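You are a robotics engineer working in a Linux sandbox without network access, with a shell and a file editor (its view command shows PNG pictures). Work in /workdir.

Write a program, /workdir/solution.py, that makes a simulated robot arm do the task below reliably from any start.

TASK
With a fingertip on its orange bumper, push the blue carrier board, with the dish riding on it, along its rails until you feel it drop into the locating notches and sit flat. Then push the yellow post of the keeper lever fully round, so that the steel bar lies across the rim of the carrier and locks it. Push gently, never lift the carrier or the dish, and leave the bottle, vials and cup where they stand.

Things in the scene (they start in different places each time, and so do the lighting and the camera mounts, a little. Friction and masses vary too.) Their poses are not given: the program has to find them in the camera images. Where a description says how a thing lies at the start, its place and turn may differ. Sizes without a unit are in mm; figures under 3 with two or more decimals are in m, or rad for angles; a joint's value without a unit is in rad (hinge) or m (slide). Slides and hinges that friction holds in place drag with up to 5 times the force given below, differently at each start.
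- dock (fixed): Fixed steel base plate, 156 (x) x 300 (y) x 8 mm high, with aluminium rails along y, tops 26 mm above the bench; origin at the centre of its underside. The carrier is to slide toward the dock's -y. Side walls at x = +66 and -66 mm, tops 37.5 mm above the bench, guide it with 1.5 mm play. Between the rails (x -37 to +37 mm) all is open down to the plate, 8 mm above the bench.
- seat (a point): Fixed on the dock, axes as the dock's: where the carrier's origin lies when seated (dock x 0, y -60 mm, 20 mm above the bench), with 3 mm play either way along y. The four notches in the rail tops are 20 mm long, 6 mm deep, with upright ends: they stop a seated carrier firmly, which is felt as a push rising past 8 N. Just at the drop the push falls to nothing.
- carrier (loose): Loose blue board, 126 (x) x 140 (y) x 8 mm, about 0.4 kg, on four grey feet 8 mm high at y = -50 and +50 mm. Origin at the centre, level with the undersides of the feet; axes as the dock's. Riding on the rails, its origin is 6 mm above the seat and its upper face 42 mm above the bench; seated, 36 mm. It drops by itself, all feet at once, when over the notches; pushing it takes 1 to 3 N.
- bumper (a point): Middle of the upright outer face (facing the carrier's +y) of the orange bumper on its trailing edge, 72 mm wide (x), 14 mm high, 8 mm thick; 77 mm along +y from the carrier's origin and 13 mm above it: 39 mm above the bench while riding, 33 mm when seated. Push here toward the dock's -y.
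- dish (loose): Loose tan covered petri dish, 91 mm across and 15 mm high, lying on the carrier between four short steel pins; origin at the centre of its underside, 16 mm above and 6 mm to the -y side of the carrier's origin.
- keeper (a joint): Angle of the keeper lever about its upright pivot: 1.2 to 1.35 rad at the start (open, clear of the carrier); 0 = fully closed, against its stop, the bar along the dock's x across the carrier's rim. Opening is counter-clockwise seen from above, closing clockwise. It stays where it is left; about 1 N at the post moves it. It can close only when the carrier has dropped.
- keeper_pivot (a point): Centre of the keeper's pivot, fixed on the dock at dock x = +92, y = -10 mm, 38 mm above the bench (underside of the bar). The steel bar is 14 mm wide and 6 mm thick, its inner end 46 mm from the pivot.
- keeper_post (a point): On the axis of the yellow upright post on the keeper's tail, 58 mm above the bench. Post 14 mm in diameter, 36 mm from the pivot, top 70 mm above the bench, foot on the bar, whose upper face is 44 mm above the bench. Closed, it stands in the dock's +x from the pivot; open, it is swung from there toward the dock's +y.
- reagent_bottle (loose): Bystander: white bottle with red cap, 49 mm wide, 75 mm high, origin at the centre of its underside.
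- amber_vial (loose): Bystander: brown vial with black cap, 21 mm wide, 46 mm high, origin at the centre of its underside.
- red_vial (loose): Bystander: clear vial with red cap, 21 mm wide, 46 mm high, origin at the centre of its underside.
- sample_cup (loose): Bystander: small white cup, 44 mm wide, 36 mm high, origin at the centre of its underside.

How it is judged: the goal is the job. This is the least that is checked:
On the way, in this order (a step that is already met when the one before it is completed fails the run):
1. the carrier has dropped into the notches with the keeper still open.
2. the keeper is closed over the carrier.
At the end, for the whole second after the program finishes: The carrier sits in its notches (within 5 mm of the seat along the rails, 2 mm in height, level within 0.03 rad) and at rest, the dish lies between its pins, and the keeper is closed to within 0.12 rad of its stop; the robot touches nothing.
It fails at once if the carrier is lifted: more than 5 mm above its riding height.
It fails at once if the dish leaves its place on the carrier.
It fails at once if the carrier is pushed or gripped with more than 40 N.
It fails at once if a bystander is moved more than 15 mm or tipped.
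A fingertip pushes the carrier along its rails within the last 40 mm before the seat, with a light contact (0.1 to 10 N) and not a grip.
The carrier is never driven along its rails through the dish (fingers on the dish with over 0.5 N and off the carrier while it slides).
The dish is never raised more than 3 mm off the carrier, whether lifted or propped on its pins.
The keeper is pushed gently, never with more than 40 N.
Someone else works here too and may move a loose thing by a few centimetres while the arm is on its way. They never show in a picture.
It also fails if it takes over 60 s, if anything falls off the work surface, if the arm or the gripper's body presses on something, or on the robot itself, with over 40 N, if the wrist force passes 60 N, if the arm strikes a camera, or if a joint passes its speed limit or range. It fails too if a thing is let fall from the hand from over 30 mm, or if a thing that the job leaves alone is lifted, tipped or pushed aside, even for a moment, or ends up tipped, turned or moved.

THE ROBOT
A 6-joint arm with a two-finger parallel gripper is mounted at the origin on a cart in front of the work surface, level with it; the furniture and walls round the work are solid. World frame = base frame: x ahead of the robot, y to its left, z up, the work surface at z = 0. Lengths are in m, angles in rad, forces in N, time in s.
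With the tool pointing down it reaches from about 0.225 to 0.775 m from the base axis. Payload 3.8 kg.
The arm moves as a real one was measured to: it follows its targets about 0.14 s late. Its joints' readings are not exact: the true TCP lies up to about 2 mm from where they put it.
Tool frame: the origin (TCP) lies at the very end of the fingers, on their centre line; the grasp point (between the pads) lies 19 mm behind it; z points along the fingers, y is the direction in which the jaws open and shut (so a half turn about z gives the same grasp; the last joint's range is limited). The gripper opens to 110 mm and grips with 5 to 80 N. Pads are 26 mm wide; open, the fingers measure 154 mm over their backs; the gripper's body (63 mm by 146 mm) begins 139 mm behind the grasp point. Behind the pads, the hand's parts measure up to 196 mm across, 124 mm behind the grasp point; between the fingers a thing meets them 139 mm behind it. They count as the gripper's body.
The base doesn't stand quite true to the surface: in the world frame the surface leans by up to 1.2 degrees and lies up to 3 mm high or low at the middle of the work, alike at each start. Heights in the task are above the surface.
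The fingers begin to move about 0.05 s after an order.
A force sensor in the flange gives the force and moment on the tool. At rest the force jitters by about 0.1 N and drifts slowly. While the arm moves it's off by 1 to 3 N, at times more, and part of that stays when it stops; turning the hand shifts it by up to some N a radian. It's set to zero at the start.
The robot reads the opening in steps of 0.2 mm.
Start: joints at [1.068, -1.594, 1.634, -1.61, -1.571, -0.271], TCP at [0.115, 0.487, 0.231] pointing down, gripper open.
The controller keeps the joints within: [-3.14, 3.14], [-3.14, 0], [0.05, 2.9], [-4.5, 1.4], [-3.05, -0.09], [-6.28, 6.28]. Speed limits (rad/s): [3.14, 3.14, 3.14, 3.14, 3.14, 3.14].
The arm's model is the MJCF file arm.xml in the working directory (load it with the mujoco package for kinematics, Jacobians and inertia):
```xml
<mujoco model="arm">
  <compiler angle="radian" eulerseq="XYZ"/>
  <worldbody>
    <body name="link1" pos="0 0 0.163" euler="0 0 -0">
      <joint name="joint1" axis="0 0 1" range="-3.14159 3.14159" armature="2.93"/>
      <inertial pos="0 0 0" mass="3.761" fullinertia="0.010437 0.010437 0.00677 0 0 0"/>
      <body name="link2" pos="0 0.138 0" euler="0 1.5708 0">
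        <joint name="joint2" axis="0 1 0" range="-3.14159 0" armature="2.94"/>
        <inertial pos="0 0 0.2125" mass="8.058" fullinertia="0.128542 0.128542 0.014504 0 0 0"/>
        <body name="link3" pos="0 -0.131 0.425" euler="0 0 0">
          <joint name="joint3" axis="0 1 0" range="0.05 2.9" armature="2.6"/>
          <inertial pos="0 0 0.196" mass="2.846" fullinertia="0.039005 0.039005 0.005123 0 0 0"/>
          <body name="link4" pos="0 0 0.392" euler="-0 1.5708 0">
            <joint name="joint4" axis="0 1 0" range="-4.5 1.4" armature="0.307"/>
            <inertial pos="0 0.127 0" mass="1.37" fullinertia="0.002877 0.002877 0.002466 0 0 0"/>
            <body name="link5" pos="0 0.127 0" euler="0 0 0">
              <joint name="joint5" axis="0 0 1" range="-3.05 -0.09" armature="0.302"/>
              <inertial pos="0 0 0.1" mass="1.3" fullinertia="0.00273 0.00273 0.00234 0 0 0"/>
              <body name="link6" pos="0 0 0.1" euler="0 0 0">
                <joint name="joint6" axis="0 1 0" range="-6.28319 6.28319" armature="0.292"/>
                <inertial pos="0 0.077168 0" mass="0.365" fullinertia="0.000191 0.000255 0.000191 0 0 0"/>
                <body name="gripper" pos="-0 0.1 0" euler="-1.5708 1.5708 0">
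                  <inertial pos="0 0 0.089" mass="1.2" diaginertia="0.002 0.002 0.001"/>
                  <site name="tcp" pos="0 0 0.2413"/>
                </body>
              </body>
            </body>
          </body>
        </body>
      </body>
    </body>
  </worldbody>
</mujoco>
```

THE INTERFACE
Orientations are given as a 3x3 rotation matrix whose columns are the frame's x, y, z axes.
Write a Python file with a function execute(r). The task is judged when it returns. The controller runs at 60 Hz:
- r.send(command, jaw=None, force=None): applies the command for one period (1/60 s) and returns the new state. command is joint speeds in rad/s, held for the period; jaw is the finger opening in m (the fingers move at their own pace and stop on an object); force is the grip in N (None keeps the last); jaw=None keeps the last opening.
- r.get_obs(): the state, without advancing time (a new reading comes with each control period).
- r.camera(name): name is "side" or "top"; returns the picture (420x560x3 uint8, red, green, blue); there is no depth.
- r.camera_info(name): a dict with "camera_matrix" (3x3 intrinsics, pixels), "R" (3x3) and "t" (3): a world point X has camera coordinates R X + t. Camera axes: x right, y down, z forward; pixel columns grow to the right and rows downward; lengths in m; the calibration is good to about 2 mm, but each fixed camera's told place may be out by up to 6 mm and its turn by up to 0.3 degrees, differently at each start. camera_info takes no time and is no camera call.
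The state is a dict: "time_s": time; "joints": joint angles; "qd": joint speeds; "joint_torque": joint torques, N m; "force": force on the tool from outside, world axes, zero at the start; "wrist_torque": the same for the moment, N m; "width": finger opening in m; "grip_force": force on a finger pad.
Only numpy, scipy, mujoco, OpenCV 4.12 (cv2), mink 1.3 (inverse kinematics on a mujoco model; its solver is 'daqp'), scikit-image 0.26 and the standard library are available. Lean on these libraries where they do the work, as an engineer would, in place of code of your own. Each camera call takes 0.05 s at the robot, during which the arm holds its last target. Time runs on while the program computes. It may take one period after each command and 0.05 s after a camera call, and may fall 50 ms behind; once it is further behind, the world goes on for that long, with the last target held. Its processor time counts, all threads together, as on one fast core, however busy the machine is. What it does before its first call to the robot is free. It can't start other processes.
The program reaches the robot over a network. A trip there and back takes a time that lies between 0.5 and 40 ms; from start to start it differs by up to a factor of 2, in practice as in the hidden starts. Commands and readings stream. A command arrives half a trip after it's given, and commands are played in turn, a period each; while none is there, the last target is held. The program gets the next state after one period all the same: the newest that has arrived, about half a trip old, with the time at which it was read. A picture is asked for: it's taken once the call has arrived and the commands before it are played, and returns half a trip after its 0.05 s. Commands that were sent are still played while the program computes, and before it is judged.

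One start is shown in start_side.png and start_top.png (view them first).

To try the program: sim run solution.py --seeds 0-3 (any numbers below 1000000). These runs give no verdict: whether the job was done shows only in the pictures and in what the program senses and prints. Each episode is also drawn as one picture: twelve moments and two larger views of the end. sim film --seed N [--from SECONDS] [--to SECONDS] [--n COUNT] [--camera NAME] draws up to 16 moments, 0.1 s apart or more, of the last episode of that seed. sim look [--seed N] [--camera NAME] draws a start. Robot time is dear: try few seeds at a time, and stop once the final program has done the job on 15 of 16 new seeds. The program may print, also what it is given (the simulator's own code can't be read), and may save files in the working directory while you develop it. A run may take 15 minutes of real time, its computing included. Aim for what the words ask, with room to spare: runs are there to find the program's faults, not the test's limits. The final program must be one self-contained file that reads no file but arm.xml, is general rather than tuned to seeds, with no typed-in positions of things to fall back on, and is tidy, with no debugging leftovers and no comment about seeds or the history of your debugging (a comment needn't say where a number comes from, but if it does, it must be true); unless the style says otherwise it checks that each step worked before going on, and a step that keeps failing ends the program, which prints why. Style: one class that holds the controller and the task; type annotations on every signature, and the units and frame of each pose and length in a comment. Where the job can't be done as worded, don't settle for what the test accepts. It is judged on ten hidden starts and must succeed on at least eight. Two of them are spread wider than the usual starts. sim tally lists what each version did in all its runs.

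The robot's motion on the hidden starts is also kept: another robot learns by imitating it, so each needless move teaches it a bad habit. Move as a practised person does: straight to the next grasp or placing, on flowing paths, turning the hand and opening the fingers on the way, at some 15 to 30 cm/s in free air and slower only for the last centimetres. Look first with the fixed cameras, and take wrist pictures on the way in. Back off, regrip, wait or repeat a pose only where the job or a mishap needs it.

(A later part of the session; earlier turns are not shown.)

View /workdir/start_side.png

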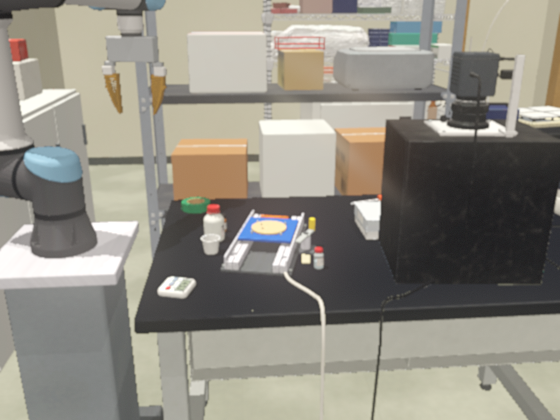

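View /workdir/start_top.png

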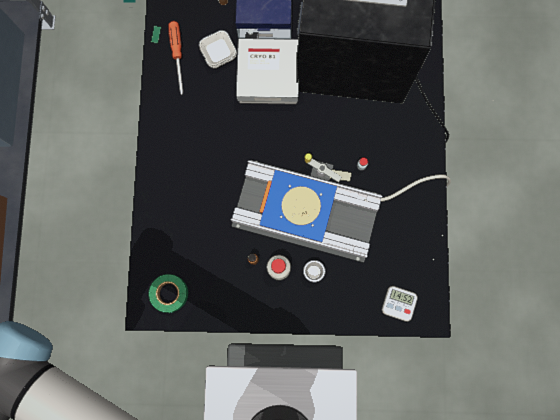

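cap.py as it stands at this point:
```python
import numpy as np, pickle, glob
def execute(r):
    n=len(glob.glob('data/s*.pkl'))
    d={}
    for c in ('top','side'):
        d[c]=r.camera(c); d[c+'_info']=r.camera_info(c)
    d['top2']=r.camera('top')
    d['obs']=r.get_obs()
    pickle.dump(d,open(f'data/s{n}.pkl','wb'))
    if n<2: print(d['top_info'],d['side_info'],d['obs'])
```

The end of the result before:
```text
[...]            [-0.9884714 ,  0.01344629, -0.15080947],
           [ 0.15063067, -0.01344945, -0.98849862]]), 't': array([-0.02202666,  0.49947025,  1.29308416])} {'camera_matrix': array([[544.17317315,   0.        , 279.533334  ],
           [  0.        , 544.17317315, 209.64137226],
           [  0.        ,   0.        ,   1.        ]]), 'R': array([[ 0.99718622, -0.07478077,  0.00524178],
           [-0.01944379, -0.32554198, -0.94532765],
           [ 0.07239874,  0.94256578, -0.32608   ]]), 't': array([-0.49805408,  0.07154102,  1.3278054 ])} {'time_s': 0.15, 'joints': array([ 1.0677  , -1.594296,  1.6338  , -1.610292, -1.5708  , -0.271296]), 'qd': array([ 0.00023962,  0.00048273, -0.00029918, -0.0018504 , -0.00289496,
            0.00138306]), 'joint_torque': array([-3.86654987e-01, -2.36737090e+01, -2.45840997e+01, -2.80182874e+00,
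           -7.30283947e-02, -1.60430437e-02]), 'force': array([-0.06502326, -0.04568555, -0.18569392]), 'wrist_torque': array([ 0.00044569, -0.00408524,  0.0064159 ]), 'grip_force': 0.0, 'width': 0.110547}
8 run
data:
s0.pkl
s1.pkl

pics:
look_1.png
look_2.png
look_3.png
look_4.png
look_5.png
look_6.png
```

```bash
cd /workdir; rm data/*; cat > cap.py <<'E'
import numpy as np, pickle
def execute(r):
    d={}
    for c in ('top','side'):
        d[c]=r.camera(c); d[c+'_info']=r.camera_info(c)
    d['top2']=r.camera('top')
    tag='%06d'%int(abs(d['top_info']['t'][1])*1e6)
    pickle.dump(d,open(f'data/s{tag}.pkl','wb'))
    print(tag)
E
sim run cap.py --seeds 0-15 | grep -v -e peaks -e printed | paste - -; ls data
cat > mont.py <<'E'
import pickle,glob,cv2,numpy as np
fs=sorted(glob.glob('data/s*.pkl'))
for cam,(x0,y0,w,h) in (('top',(170,100,260,220)),('side',(150,160,220,150))):
    ims=[cv2.resize(pickle.load(open(f,'rb'))[cam][y0:y0+h,x0:x0+w,::-1],None,fx=1.8,fy=1.8,interpolation=cv2.INTER_CUBIC) for f in fs[:16]]
    cv2.imwrite(f'pics/m_{cam}.png',np.vstack([np.hstack(ims[i:i+4]) for i in range(0,16,4)]))
E
python mont.py
```

View /workdir/pics/m_top.png

View /workdir/pics/m_side.png

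```text
seed 0: ran (1.45 s)	    521053
seed 1: ran (1.45 s)	    488337
seed 2: ran (1.45 s)	    505538
seed 3: ran (1.45 s)	    502959
seed 4: ran (1.45 s)	    523997
seed 5: ran (1.45 s)	    511435
seed 6: ran (1.45 s)	    498060
seed 7: ran (1.45 s)	    499470
seed 8: ran (1.45 s)	    513868
seed 9: ran (1.45 s)	    512976
seed 10: ran (1.45 s)	    506017
seed 11: ran (1.45 s)	    519434
seed 12: ran (1.45 s)	    509625
seed 13: ran (1.45 s)	    496270
seed 14: ran (1.45 s)	    521280
seed 15: ran (1.45 s)	    507423
16 run	
s488337.pkl
s496270.pkl
s498060.pkl
s499470.pkl
s502959.pkl
s505538.pkl
s506017.pkl
s507423.pkl
s509625.pkl
s511435.pkl
s512976.pkl
s513868.pkl
s519434.pkl
s521053.pkl
s521280.pkl
s523997.pkl
```

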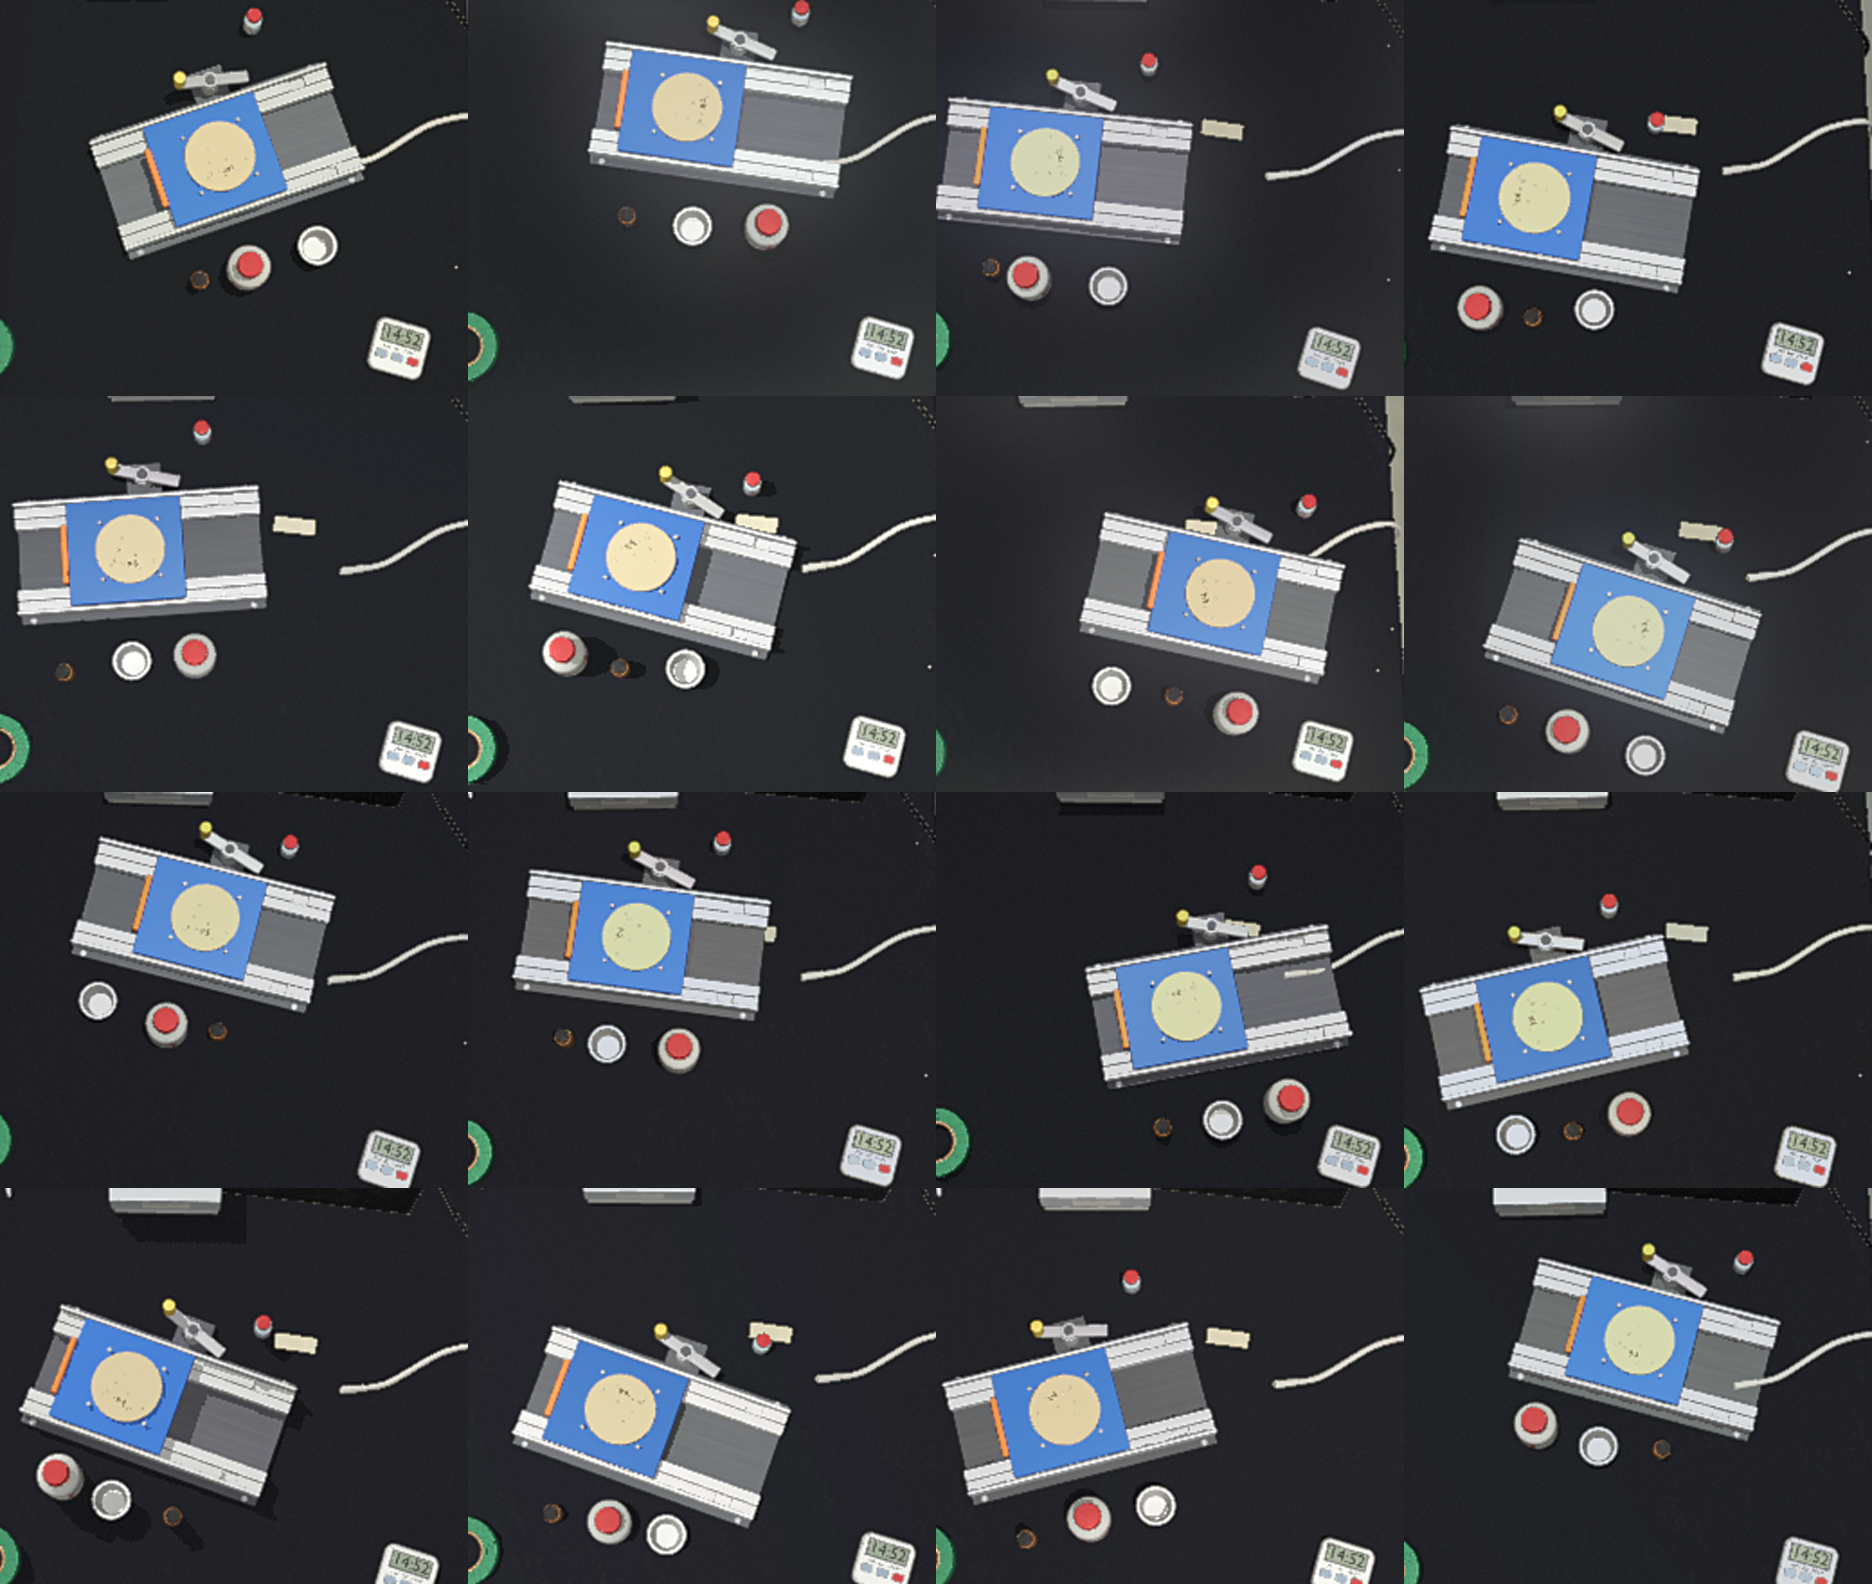

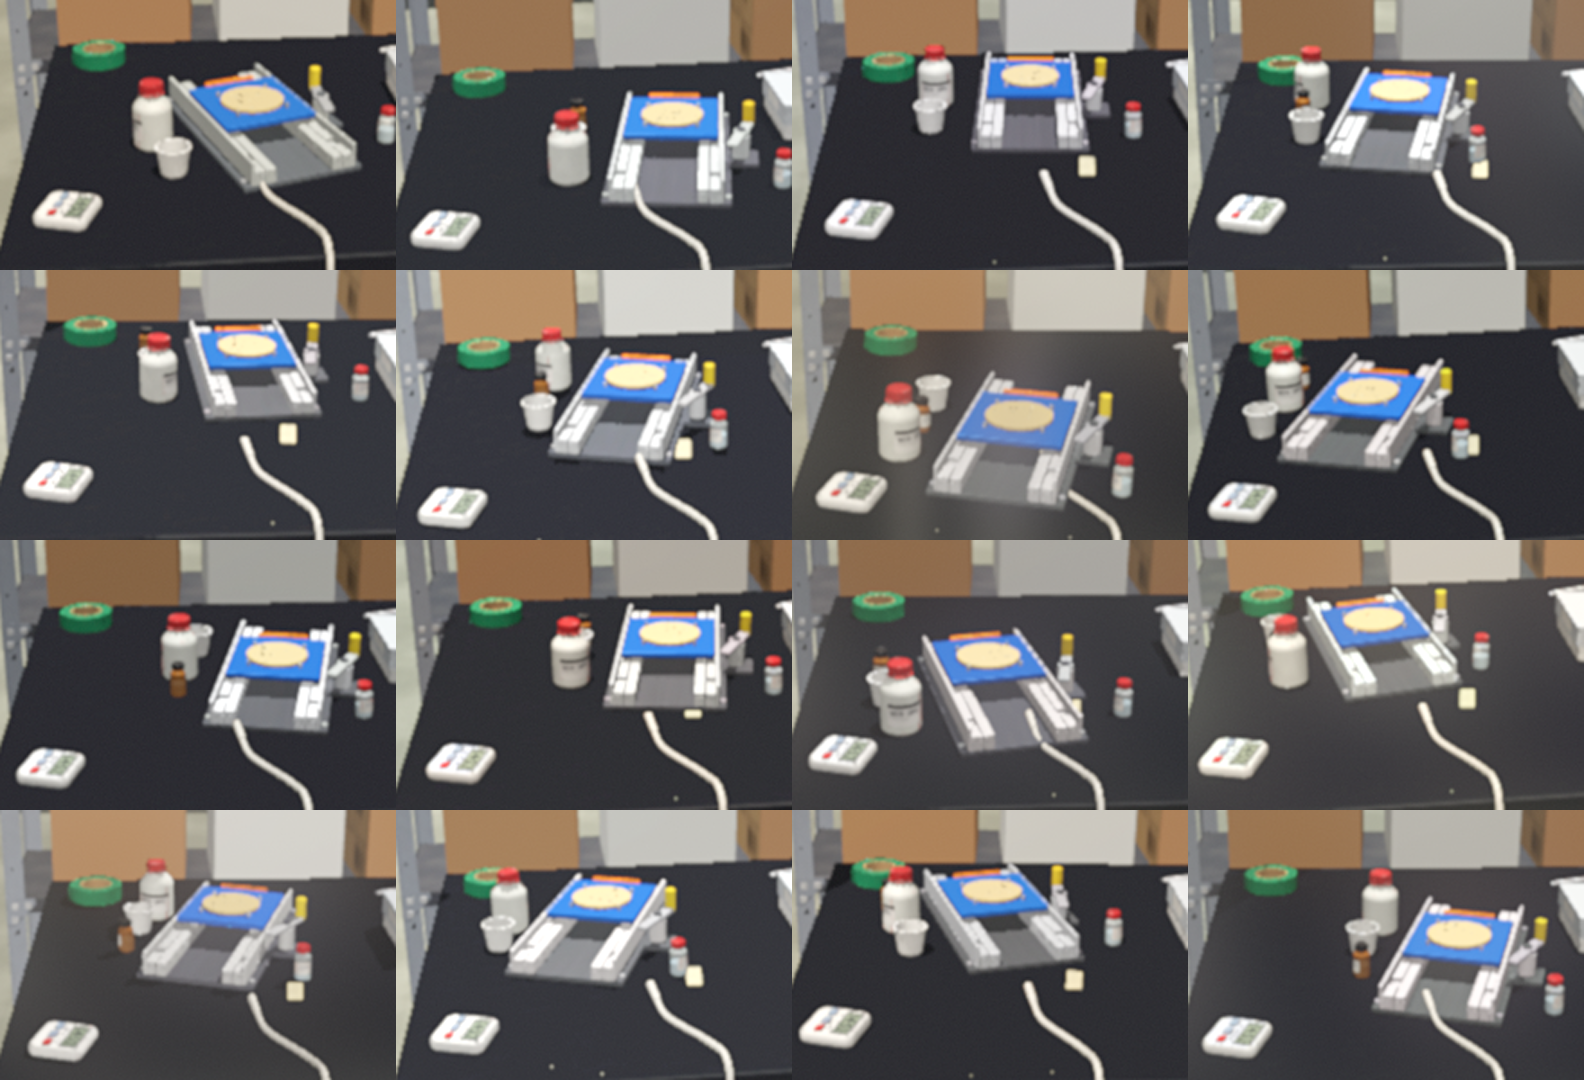

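```bash
cd /workdir; cat > z.py <<'E'
import pickle,glob,cv2,numpy as np
fs=sorted(glob.glob('data/s*.pkl'))
def rect(d,cam,z,x0,x1,y0,y1,s):
    i=d[cam+'_info'];K,R,t=i['camera_matrix'],i['R'],i['t']
    A=np.array([[0,-s,x1],[-s,0,y1],[0,0,z]]); M=R@A; M[:,2]+=t
    return cv2.warpPerspective(d[cam][...,::-1],K@M,(int((y1-y0)/s),int((x1-x0)/s)),flags=cv2.INTER_CUBIC|cv2.WARP_INVERSE_MAP)
d=pickle.load(open(fs[13],'rb'))
a=rect(d,'top',0,.1,1.1,-.5,.5,.001)
for k in range(0,1000,100):
    cv2.line(a,(k,0),(k,1000),(0,120,0));cv2.line(a,(0,k),(1000,k),(0,120,0));cv2.putText(a,'%.1f'%(1.1-k/1000),(0,k),0,.5,(0,255,255));cv2.putText(a,'%.1f'%(.5-k/1000),(k,990),0,.5,(0,255,255))
a=(255*(a/255.)**.6).astype('u1')
b=cv2.resize(d['top'][160:310,170:340,::-1],(1133,1000),interpolation=cv2.INTER_NEAREST)
cv2.imwrite('pics/z.png',np.hstack([a,b]))
cv2.imwrite('pics/z2.png',np.hstack([cv2.resize(d['side'][0:130,80:200,::-1],None,fx=6,fy=6,interpolation=cv2.INTER_CUBIC),cv2.resize(d['side'][160:290,190:350,::-1],None,fx=6,fy=6,interpolation=cv2.INTER_CUBIC)]))
for f in fs[:4]:
    d=pickle.load(open(f,'rb'))
    print([(-d[c]['R'].T@d[c]['t']).round(3) for c in('top_info','side_info')], np.std(d['top'].astype(float)-d['top2']))
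E
python z.py
```

View /workdir/pics/z.png

View /workdir/pics/z2.png

```text
[array([ 0.297, -0.02 ,  1.357]), array([ 0.418, -1.242,  0.532])] 1.2416429994753495
[array([ 0.298, -0.036,  1.363]), array([ 0.427, -1.264,  0.513])] 1.1157075950170525
[array([ 0.282, -0.041,  1.384]), array([ 0.403, -1.252,  0.533])] 1.1885486059593844
[array([ 0.299, -0.011,  1.354]), array([ 0.402, -1.265,  0.503])] 1.3572200166006076
```

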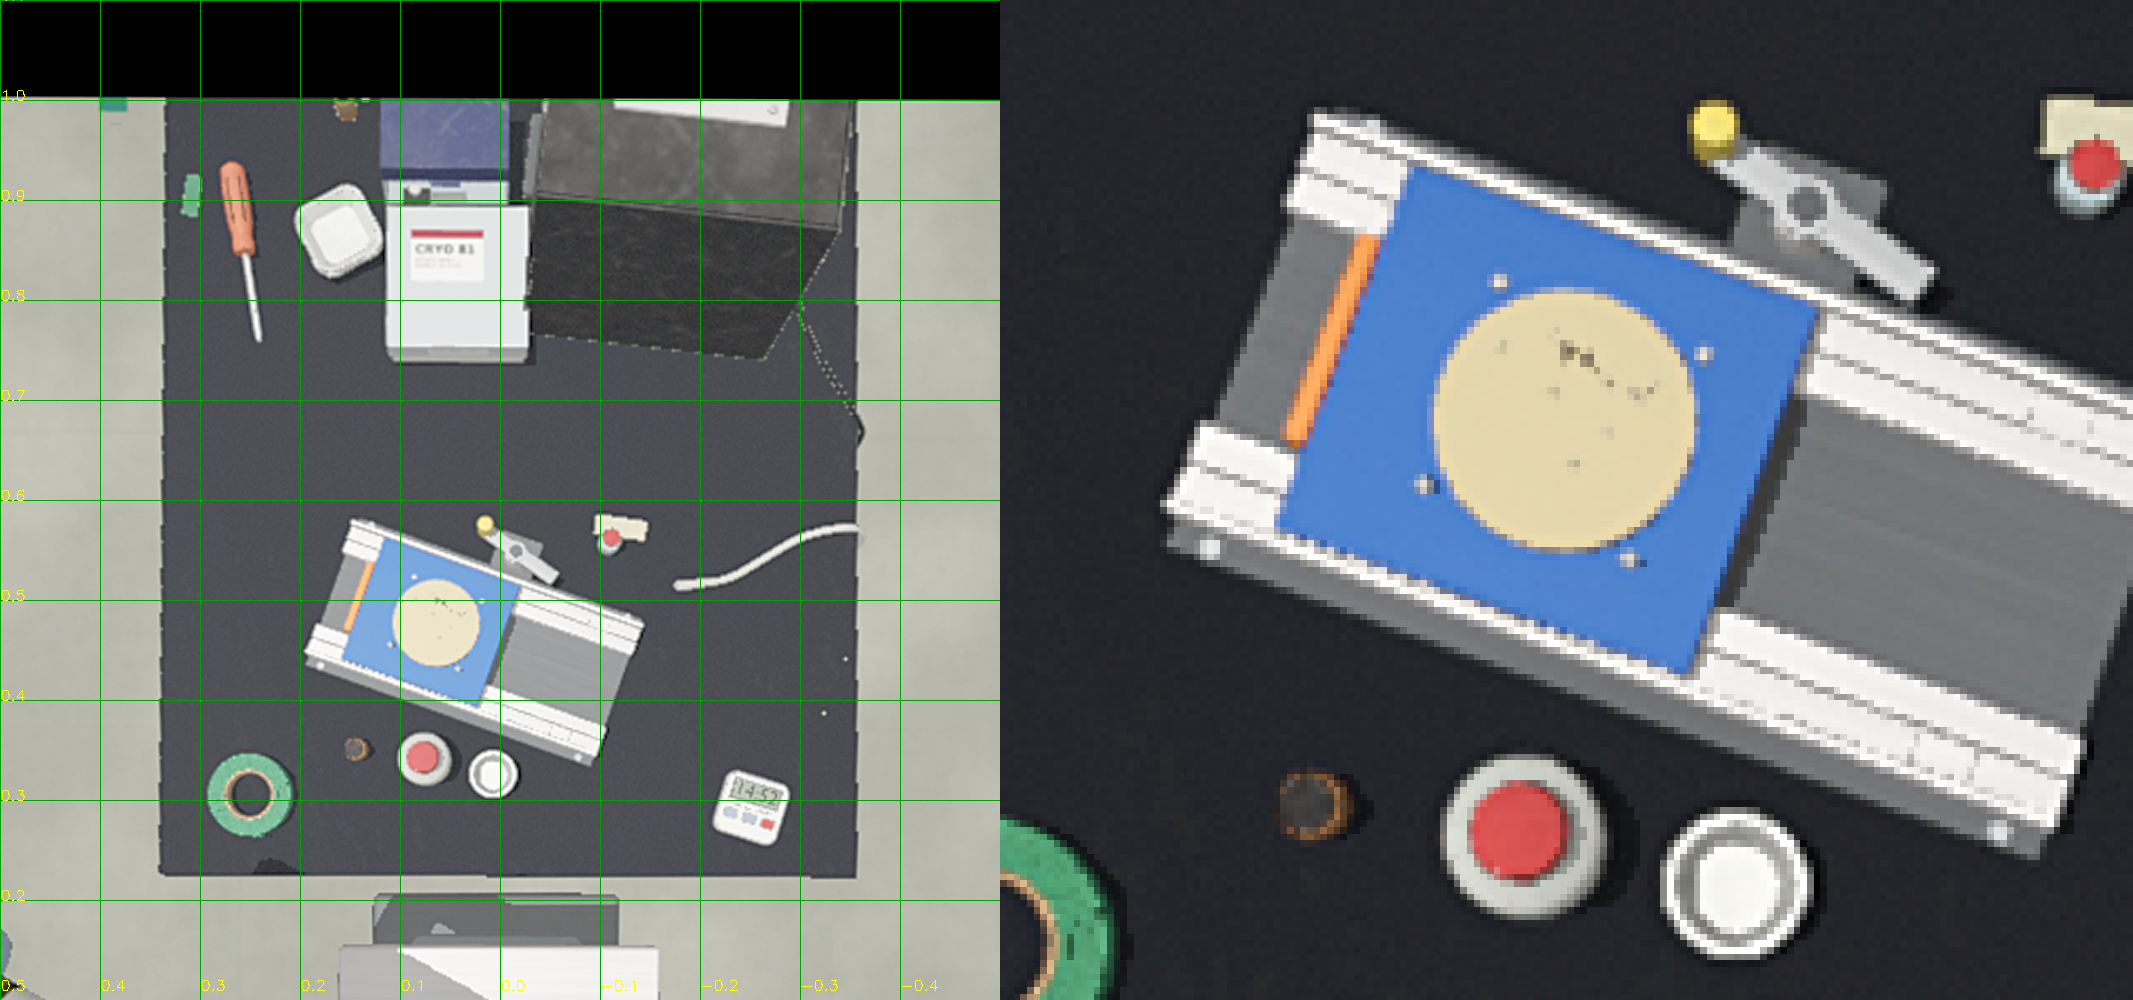

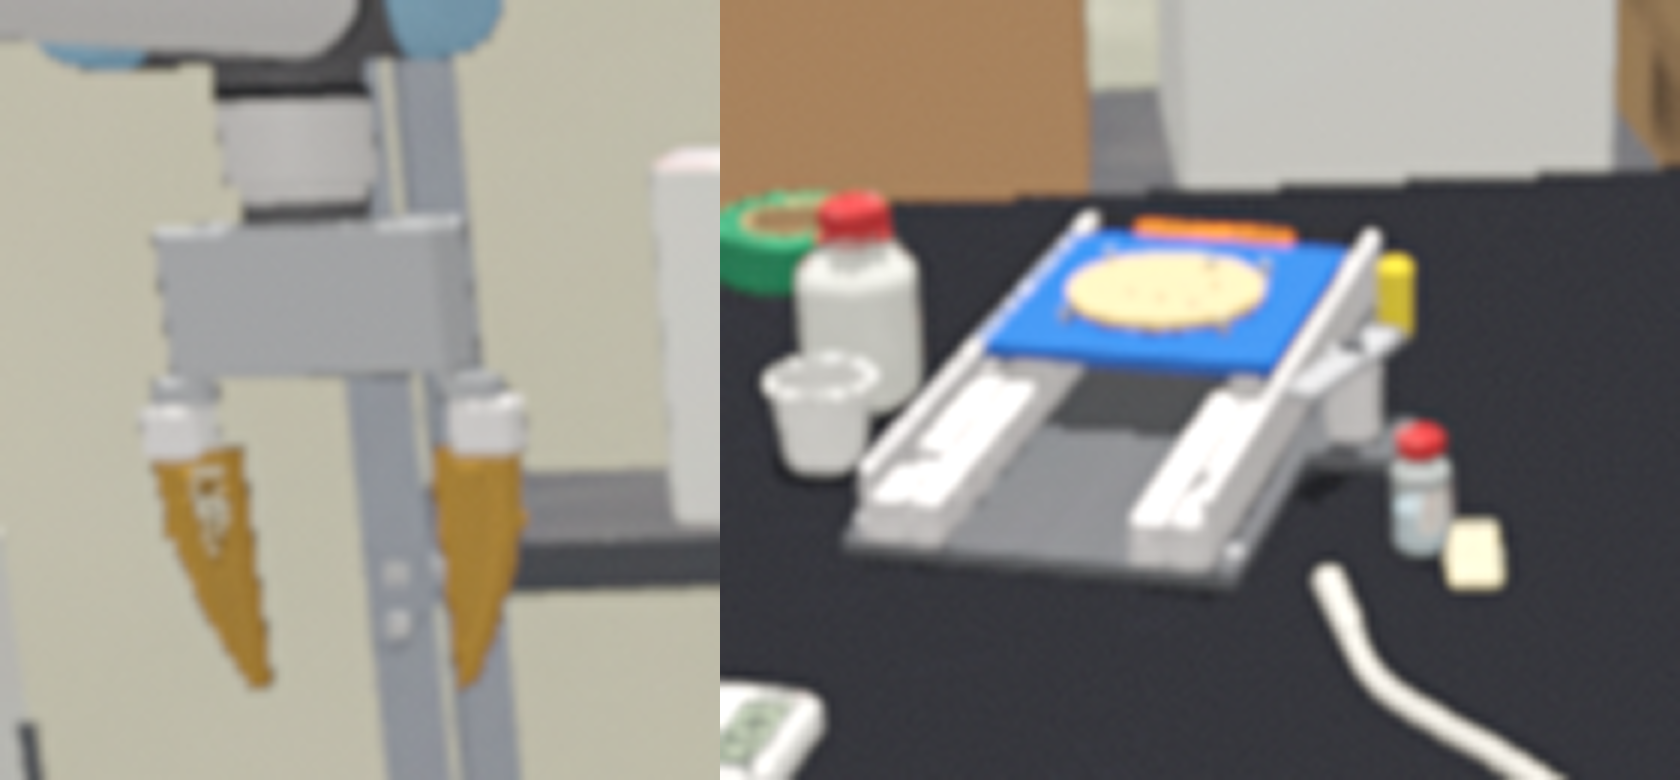

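```bash
cd /workdir; cat > ex.py <<'E'
import numpy as np, pickle, mujoco
from scipy.spatial.transform import Rotation as Ro
m=mujoco.MjModel.from_xml_path('arm.xml'); d=mujoco.MjData(m)
def fk(q):
    d.qpos[:]=q; mujoco.mj_kinematics(m,d); mujoco.mj_comPos(m,d)
    return d.site_xpos[0].copy(), d.site_xmat[0].reshape(3,3).copy()
def Rd(a): return np.array([[np.cos(a),np.sin(a),0],[np.sin(a),-np.cos(a),0],[0,0,-1]])
def execute(r):
    o=r.get_obs(); q=o['joints'].copy(); p,R=fk(q); a=np.arctan2(R[1,0],R[0,0]); print(p,a)
    S=dict(q=q,p=p,a=a); log=[]; out={}
    def step(p,a):
        q=S['q'].copy()
        for _ in range(2):
            pp,R=fk(q); J=np.zeros((6,6)); mujoco.mj_jacSite(m,d,J[:3],J[3:],0)
            q+=np.linalg.solve(J,np.r_[p-pp,Ro.from_matrix(Rd(a)@R.T).as_rotvec()])
        o=r.send((q-S['q'])*60,jaw=0.0,force=20); S.update(q=q,p=p,a=a)
        log.append(np.r_[o['time_s'],p,fk(o['joints'])[0],o['force'],a,o['width']]); return o
    def go(p,a,T,w=20):
        p0,a0=S['p'],S['a']; n=int(T*60)
        for i in range(1,n+1):
            s=i/n; s=s**3*(10-15*s+6*s*s); step(p0+(np.array(p)-p0)*s,a0+(a-a0)*s)
        for i in range(w): step(S['p'],S['a'])
    def snap(n):
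        out[n]={c:r.camera(c) for c in('top','side')}; out[n]['q']=r.get_obs()['joints']
    def probe(x,y):
        go([x,y,.12],S['a'],1.5,0); go([x,y,.014],S['a'],1)
        f0=np.mean([l[9] for l in log[-8:]])
        while S['p'][2]>-.015:
            o=step(S['p']-[0,0,.008/60],S['a'])
            if o['force'][2]-f0>4: break
        print('touch',fk(o['joints'])[0],S['p'])
        go([x,y,.12],S['a'],1,0)
    out['info']={c:r.camera_info(c) for c in('top','side')}
    a0=a; 
    a1=np.round(a0/(np.pi))*np.pi
    print(a1)
    go([.53,.25,.10],a1,2); snap('h1')
    go([.50,.16,.10],a1,1); snap('h2')
    probe(.42,.28); probe(.68,.15)
    go([.6,0,.10],a1,1.2); snap('h3')
    probe(.64,-.15); probe(.42,-.27)
    go([.42,-.55,.25],a1,2); snap('f1')
    go([.42,-.55,.25],a1+np.pi/2*np.sign(a0-a1),1.5); snap('f2')
    out['log']=np.array(log); pickle.dump(out,open('data/ex.pkl','wb'))
E
sim run ex.py --seeds 0; ls pics
```

```text
seed 0: ran (34.38 s)
  peaks (forces smoothed over 0.04 s; joint_speed as a share of its limit): {'wrist_N': 11.03, 'joint_speed': 0.61}
  printed:
    [0.11485459 0.48662785 0.23109935] -1.8025883267939276
    -3.141592653589793
    touch [0.42007924 0.2800269  0.00488365] [0.42       0.28       0.00373333]
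    touch [ 6.80096905e-01  1.50006827e-01 -3.45632254e-04] [ 0.68    0.15   -0.0016]
    touch [ 0.64008479 -0.1500321  -0.00398084] [ 0.64   -0.15   -0.0052]
    touch [ 0.42005674 -0.27006488 -0.00271258] [ 0.42       -0.27       -0.00386667]
seed 0 drawn, picture: /workdir/pics/film_25_0.png
1 run
film_25_0.png
look_1.png
look_2.png
look_3.png
look_4.png
look_5.png
look_6.png
m_side.png
m_top.png
z.png
z2.png
```

```bash
cd /workdir; cat > v.py <<'E'
import pickle,cv2,numpy as np
import ex
o=pickle.load(open('data/ex.pkl','rb'))
def pr(c,X):
    i=o['info'][c];v=i['camera_matrix']@(i['R']@X+i['t']);return v[:2]/v[2]
cv2.imwrite('pics/z.png',np.vstack([np.hstack([o[n][c][...,::-1] for n in('h1','h2','h3')]) for c in('top','side')]))
ims=[]
for n in('f1','f2'):
    p,R=ex.fk(o[n]['q']); u=pr('side',p).astype(int); print(u,pr('side',p+[.01,0,0])-pr('side',p))
    im=cv2.resize(o[n]['side'][max(u[1]-110,0):u[1]+15,u[0]-50:u[0]+50,::-1],None,fx=8,fy=8,interpolation=cv2.INTER_CUBIC)
    for h in range(0,100,10):
        for x in(-20,-10,0,10,20):
            w=(pr('side',p+[x/1e3,0,h/1e3])-[u[0]-50,max(u[1]-110,0)]+.5)*8; cv2.circle(im,tuple(w.astype(int)),2,(255,0,0),-1)
    ims.append(im)
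cv2.imwrite('pics/z2.png',np.hstack(ims))
L=o['log']
A=np.array([[.42,.28,4.88],[.68,.15,-.35],[.64,-.15,-3.98],[.42,-.27,-2.71]]);M=np.c_[A[:,:2]-[.48,0],np.ones(4)];c=np.linalg.lstsq(M,A[:,2],rcond=None)[0];print(c,M@c-A[:,2])
np.set_printoptions(precision=4,suppress=True,linewidth=200)
print(L[:200:8][:,[0,1,2,3,4,5,6,7,8,9,11]])
k=np.argmax(L[:,9]>6); print(L[k-25:k+15][:,[0,3,6,7,8,9]])
try:
    import matplotlib; print('mpl')
except Exception as e: print(e)
E
python v.py
```

View /workdir/pics/z.png

View /workdir/pics/z2.png

```text
[253 217] [ 7.31053888 -0.4920968 ]
[253 217] [ 7.31058393 -0.49209289]
[-13.24851566  13.81527385   0.22037275] [ 0.00356037 -0.0070393   0.00831917 -0.00484025]
[[  0.0167   0.1149   0.4866   0.2311   0.1149   0.4866   0.2311   0.125    0.0483  -0.0134   0.1105]
 [  0.15     0.1164   0.4857   0.2306   0.115    0.4866   0.2311  -0.2206   0.2771   0.042    0.0846]
 [  0.2833   0.1243   0.4812   0.2281   0.1173   0.4853   0.2303  -0.6803  -0.7544   0.072    0.0307]
 [  0.4167   0.1416   0.4714   0.2226   0.1259   0.4804   0.2277  -1.7843   0.5471   0.1908   0.0021]
 [  0.55     0.1695   0.4555   0.2138   0.1437   0.4704   0.2221  -0.7698   1.0655  -1.0191   0.0004]
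 [  0.6833   0.2072   0.434    0.2019   0.1718   0.4547   0.2133  -1.652    1.0987   0.4285   0.0004]
 [  0.8167   0.2527   0.4081   0.1876   0.2095   0.4336   0.2014  -0.3981  -0.2556   1.1266   0.0004]
 [  0.95     0.303    0.3794   0.1717   0.2547   0.4082   0.1871   2.279   -2.3641  -0.94     0.0004]
 [  1.0833   0.3547   0.3499   0.1554   0.3046   0.38     0.1715   4.2757  -0.8134   0.6353   0.0004]
 [  1.2167   0.4042   0.3217   0.1397   0.3556   0.3509   0.1554   7.6166  -3.2681  -1.3967   0.0004]
 [  1.35     0.4479   0.2968   0.1259   0.4043   0.3229   0.14     6.3565  -4.2213  -2.2574   0.0004]
 [  1.4833   0.4833   0.2766   0.1147   0.4474   0.298    0.1264   8.2232  -6.3511   0.3534   0.0004]
 [  1.6167   0.5085   0.2622   0.1068   0.4822   0.2778   0.1152   8.095   -7.2511   0.4905   0.0004]
 [  1.75     0.5233   0.2538   0.1021   0.5071   0.2632   0.1072   8.6004  -7.8466  -1.0889   0.0004]
 [  1.8833   0.5292   0.2504   0.1002   0.5219   0.2546   0.1025   8.7771  -9.2608  -0.7692   0.0004]
 [  2.0167   0.53     0.25     0.1      0.5282   0.2509   0.1005   7.9117  -8.8974  -0.291    0.0004]
 [  2.15     0.53     0.25     0.1      0.5297   0.2501   0.1      7.4597  -8.6292  -0.9866   0.0004]
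 [  2.2833   0.53     0.25     0.1      0.53     0.25     0.1      7.2566  -8.8084  -0.5963   0.0004]
 [  2.5167   0.5298   0.2495   0.1      0.53     0.25     0.1      7.4081  -8.6364  -0.6508   0.0004]
 [  2.65     0.5279   0.2436   0.1      0.5296   0.2488   0.1      8.3327  -8.2393  -0.602    0.0004]
 [  2.7833   0.5229   0.2288   0.1      0.5273   0.2421   0.1      9.146   -7.8099  -1.3816   0.0004]
 [  2.9167   0.5159   0.2078   0.1      0.5225   0.2274   0.1      9.3104  -7.9904  -0.451    0.0004]
 [  3.05     0.5087   0.186    0.1      0.5158   0.2071   0.1      8.6268  -9.4608   0.3824   0.0004]
 [  3.1833   0.5031   0.1693   0.1      0.5089   0.1862   0.1001   7.8606  -9.7822  -0.5189   0.0004]
 [  3.3167   0.5004   0.1612   0.1      0.5036   0.1704   0.1001   8.266  -10.5164  -0.3609   0.0004]]
[[  7.5833   0.0069   0.008    8.6683  -9.0957   0.0935]
 [  7.6      0.0068   0.0079   8.3978  -9.0933   0.0678]
 [  7.6167   0.0067   0.0077   8.396   -9.0031   0.1799]
 [  7.6333   0.0065   0.0076   8.3646  -9.0584   0.1381]
 [  7.65     0.0064   0.0075   8.3355  -9.2104   0.1591]
 [  7.6667   0.0063   0.0073   8.3761  -8.8809  -0.3193]
 [  7.6833   0.0061   0.0072   8.1357  -9.0381   0.2342]
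 [  7.7      0.006    0.0071   8.3804  -8.9328   0.0183]
 [  7.7167   0.0059   0.0069   8.6363  -8.7844   0.0149]
 [  7.7333   0.0057   0.0068   8.421   -8.6422   0.1328]
 [  7.75     0.0056   0.0067   8.2524  -8.8364  -0.073 ]
 [  7.7667   0.0055   0.0065   8.4982  -8.8442   0.043 ]
 [  7.7833   0.0053   0.0064   8.6552  -8.5947  -0.3349]
 [  7.8      0.0052   0.0063   8.6604  -8.5883   0.0744]
 [  7.8167   0.0051   0.0061   8.5567  -8.6638   0.0478]
 [  7.8333   0.0049   0.006    8.3493  -8.8712   0.3072]
 [  7.85     0.0048   0.0059   8.547   -8.9979   0.1321]
 [  7.8667   0.0047   0.0057   8.5555  -8.9929   0.3326]
 [  7.8833   0.0045   0.0056   8.4358  -9.1458   0.4821]
 [  7.9      0.0044   0.0055   8.3988  -8.6964   0.2857]
 [  7.9167   0.0043   0.0053   8.3716  -8.3627   0.6719]
 [  7.9333   0.0041   0.0052   8.5422  -8.6769   1.1455]
 [  7.95     0.004    0.0051   8.0518  -9.0232   2.3116]
 [  7.9667   0.0039   0.005    7.5128  -9.4077   3.5327]
 [  7.9833   0.0037   0.0049   7.0685  -9.6793   4.7785]
 [  8.       0.0037   0.0048   6.5055  -9.6522   6.3763]
 [  8.0167   0.0038   0.0047   6.1412 -10.1049   7.8266]
 [  8.0333   0.0039   0.0046   5.5915 -10.2672   8.9015]
 [  8.05     0.004    0.0046   5.4678  -9.8865   9.8687]
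 [  8.0667   0.0043   0.0045   4.9649 -10.2074  10.9985]
 [  8.0833   0.0047   0.0045   5.0707 -10.3163  11.3102]
 [  8.1      0.0053   0.0045   5.0644 -10.0592  11.4632]
 [  8.1167   0.006    0.0046   4.8619 -10.2186  10.7027]
 [  8.1333   0.0068   0.0046   5.4012 -10.3025   8.9858]
 [  8.15     0.0079   0.0047   5.6596  -9.9505   7.1943]
 [  8.1667   0.0091   0.0049   6.3704  -9.6855   4.3765]
 [  8.1833   0.0105   0.0052   7.6694  -9.2817   1.2715]
 [  8.2      0.012    0.0055   8.0862  -9.0491  -0.5542]
 [  8.2167   0.0138   0.006    7.7418  -9.0124  -0.5887]
 [  8.2333   0.0158   0.0066   7.9494  -9.2708  -0.4789]]
No module named 'matplotlib'
```

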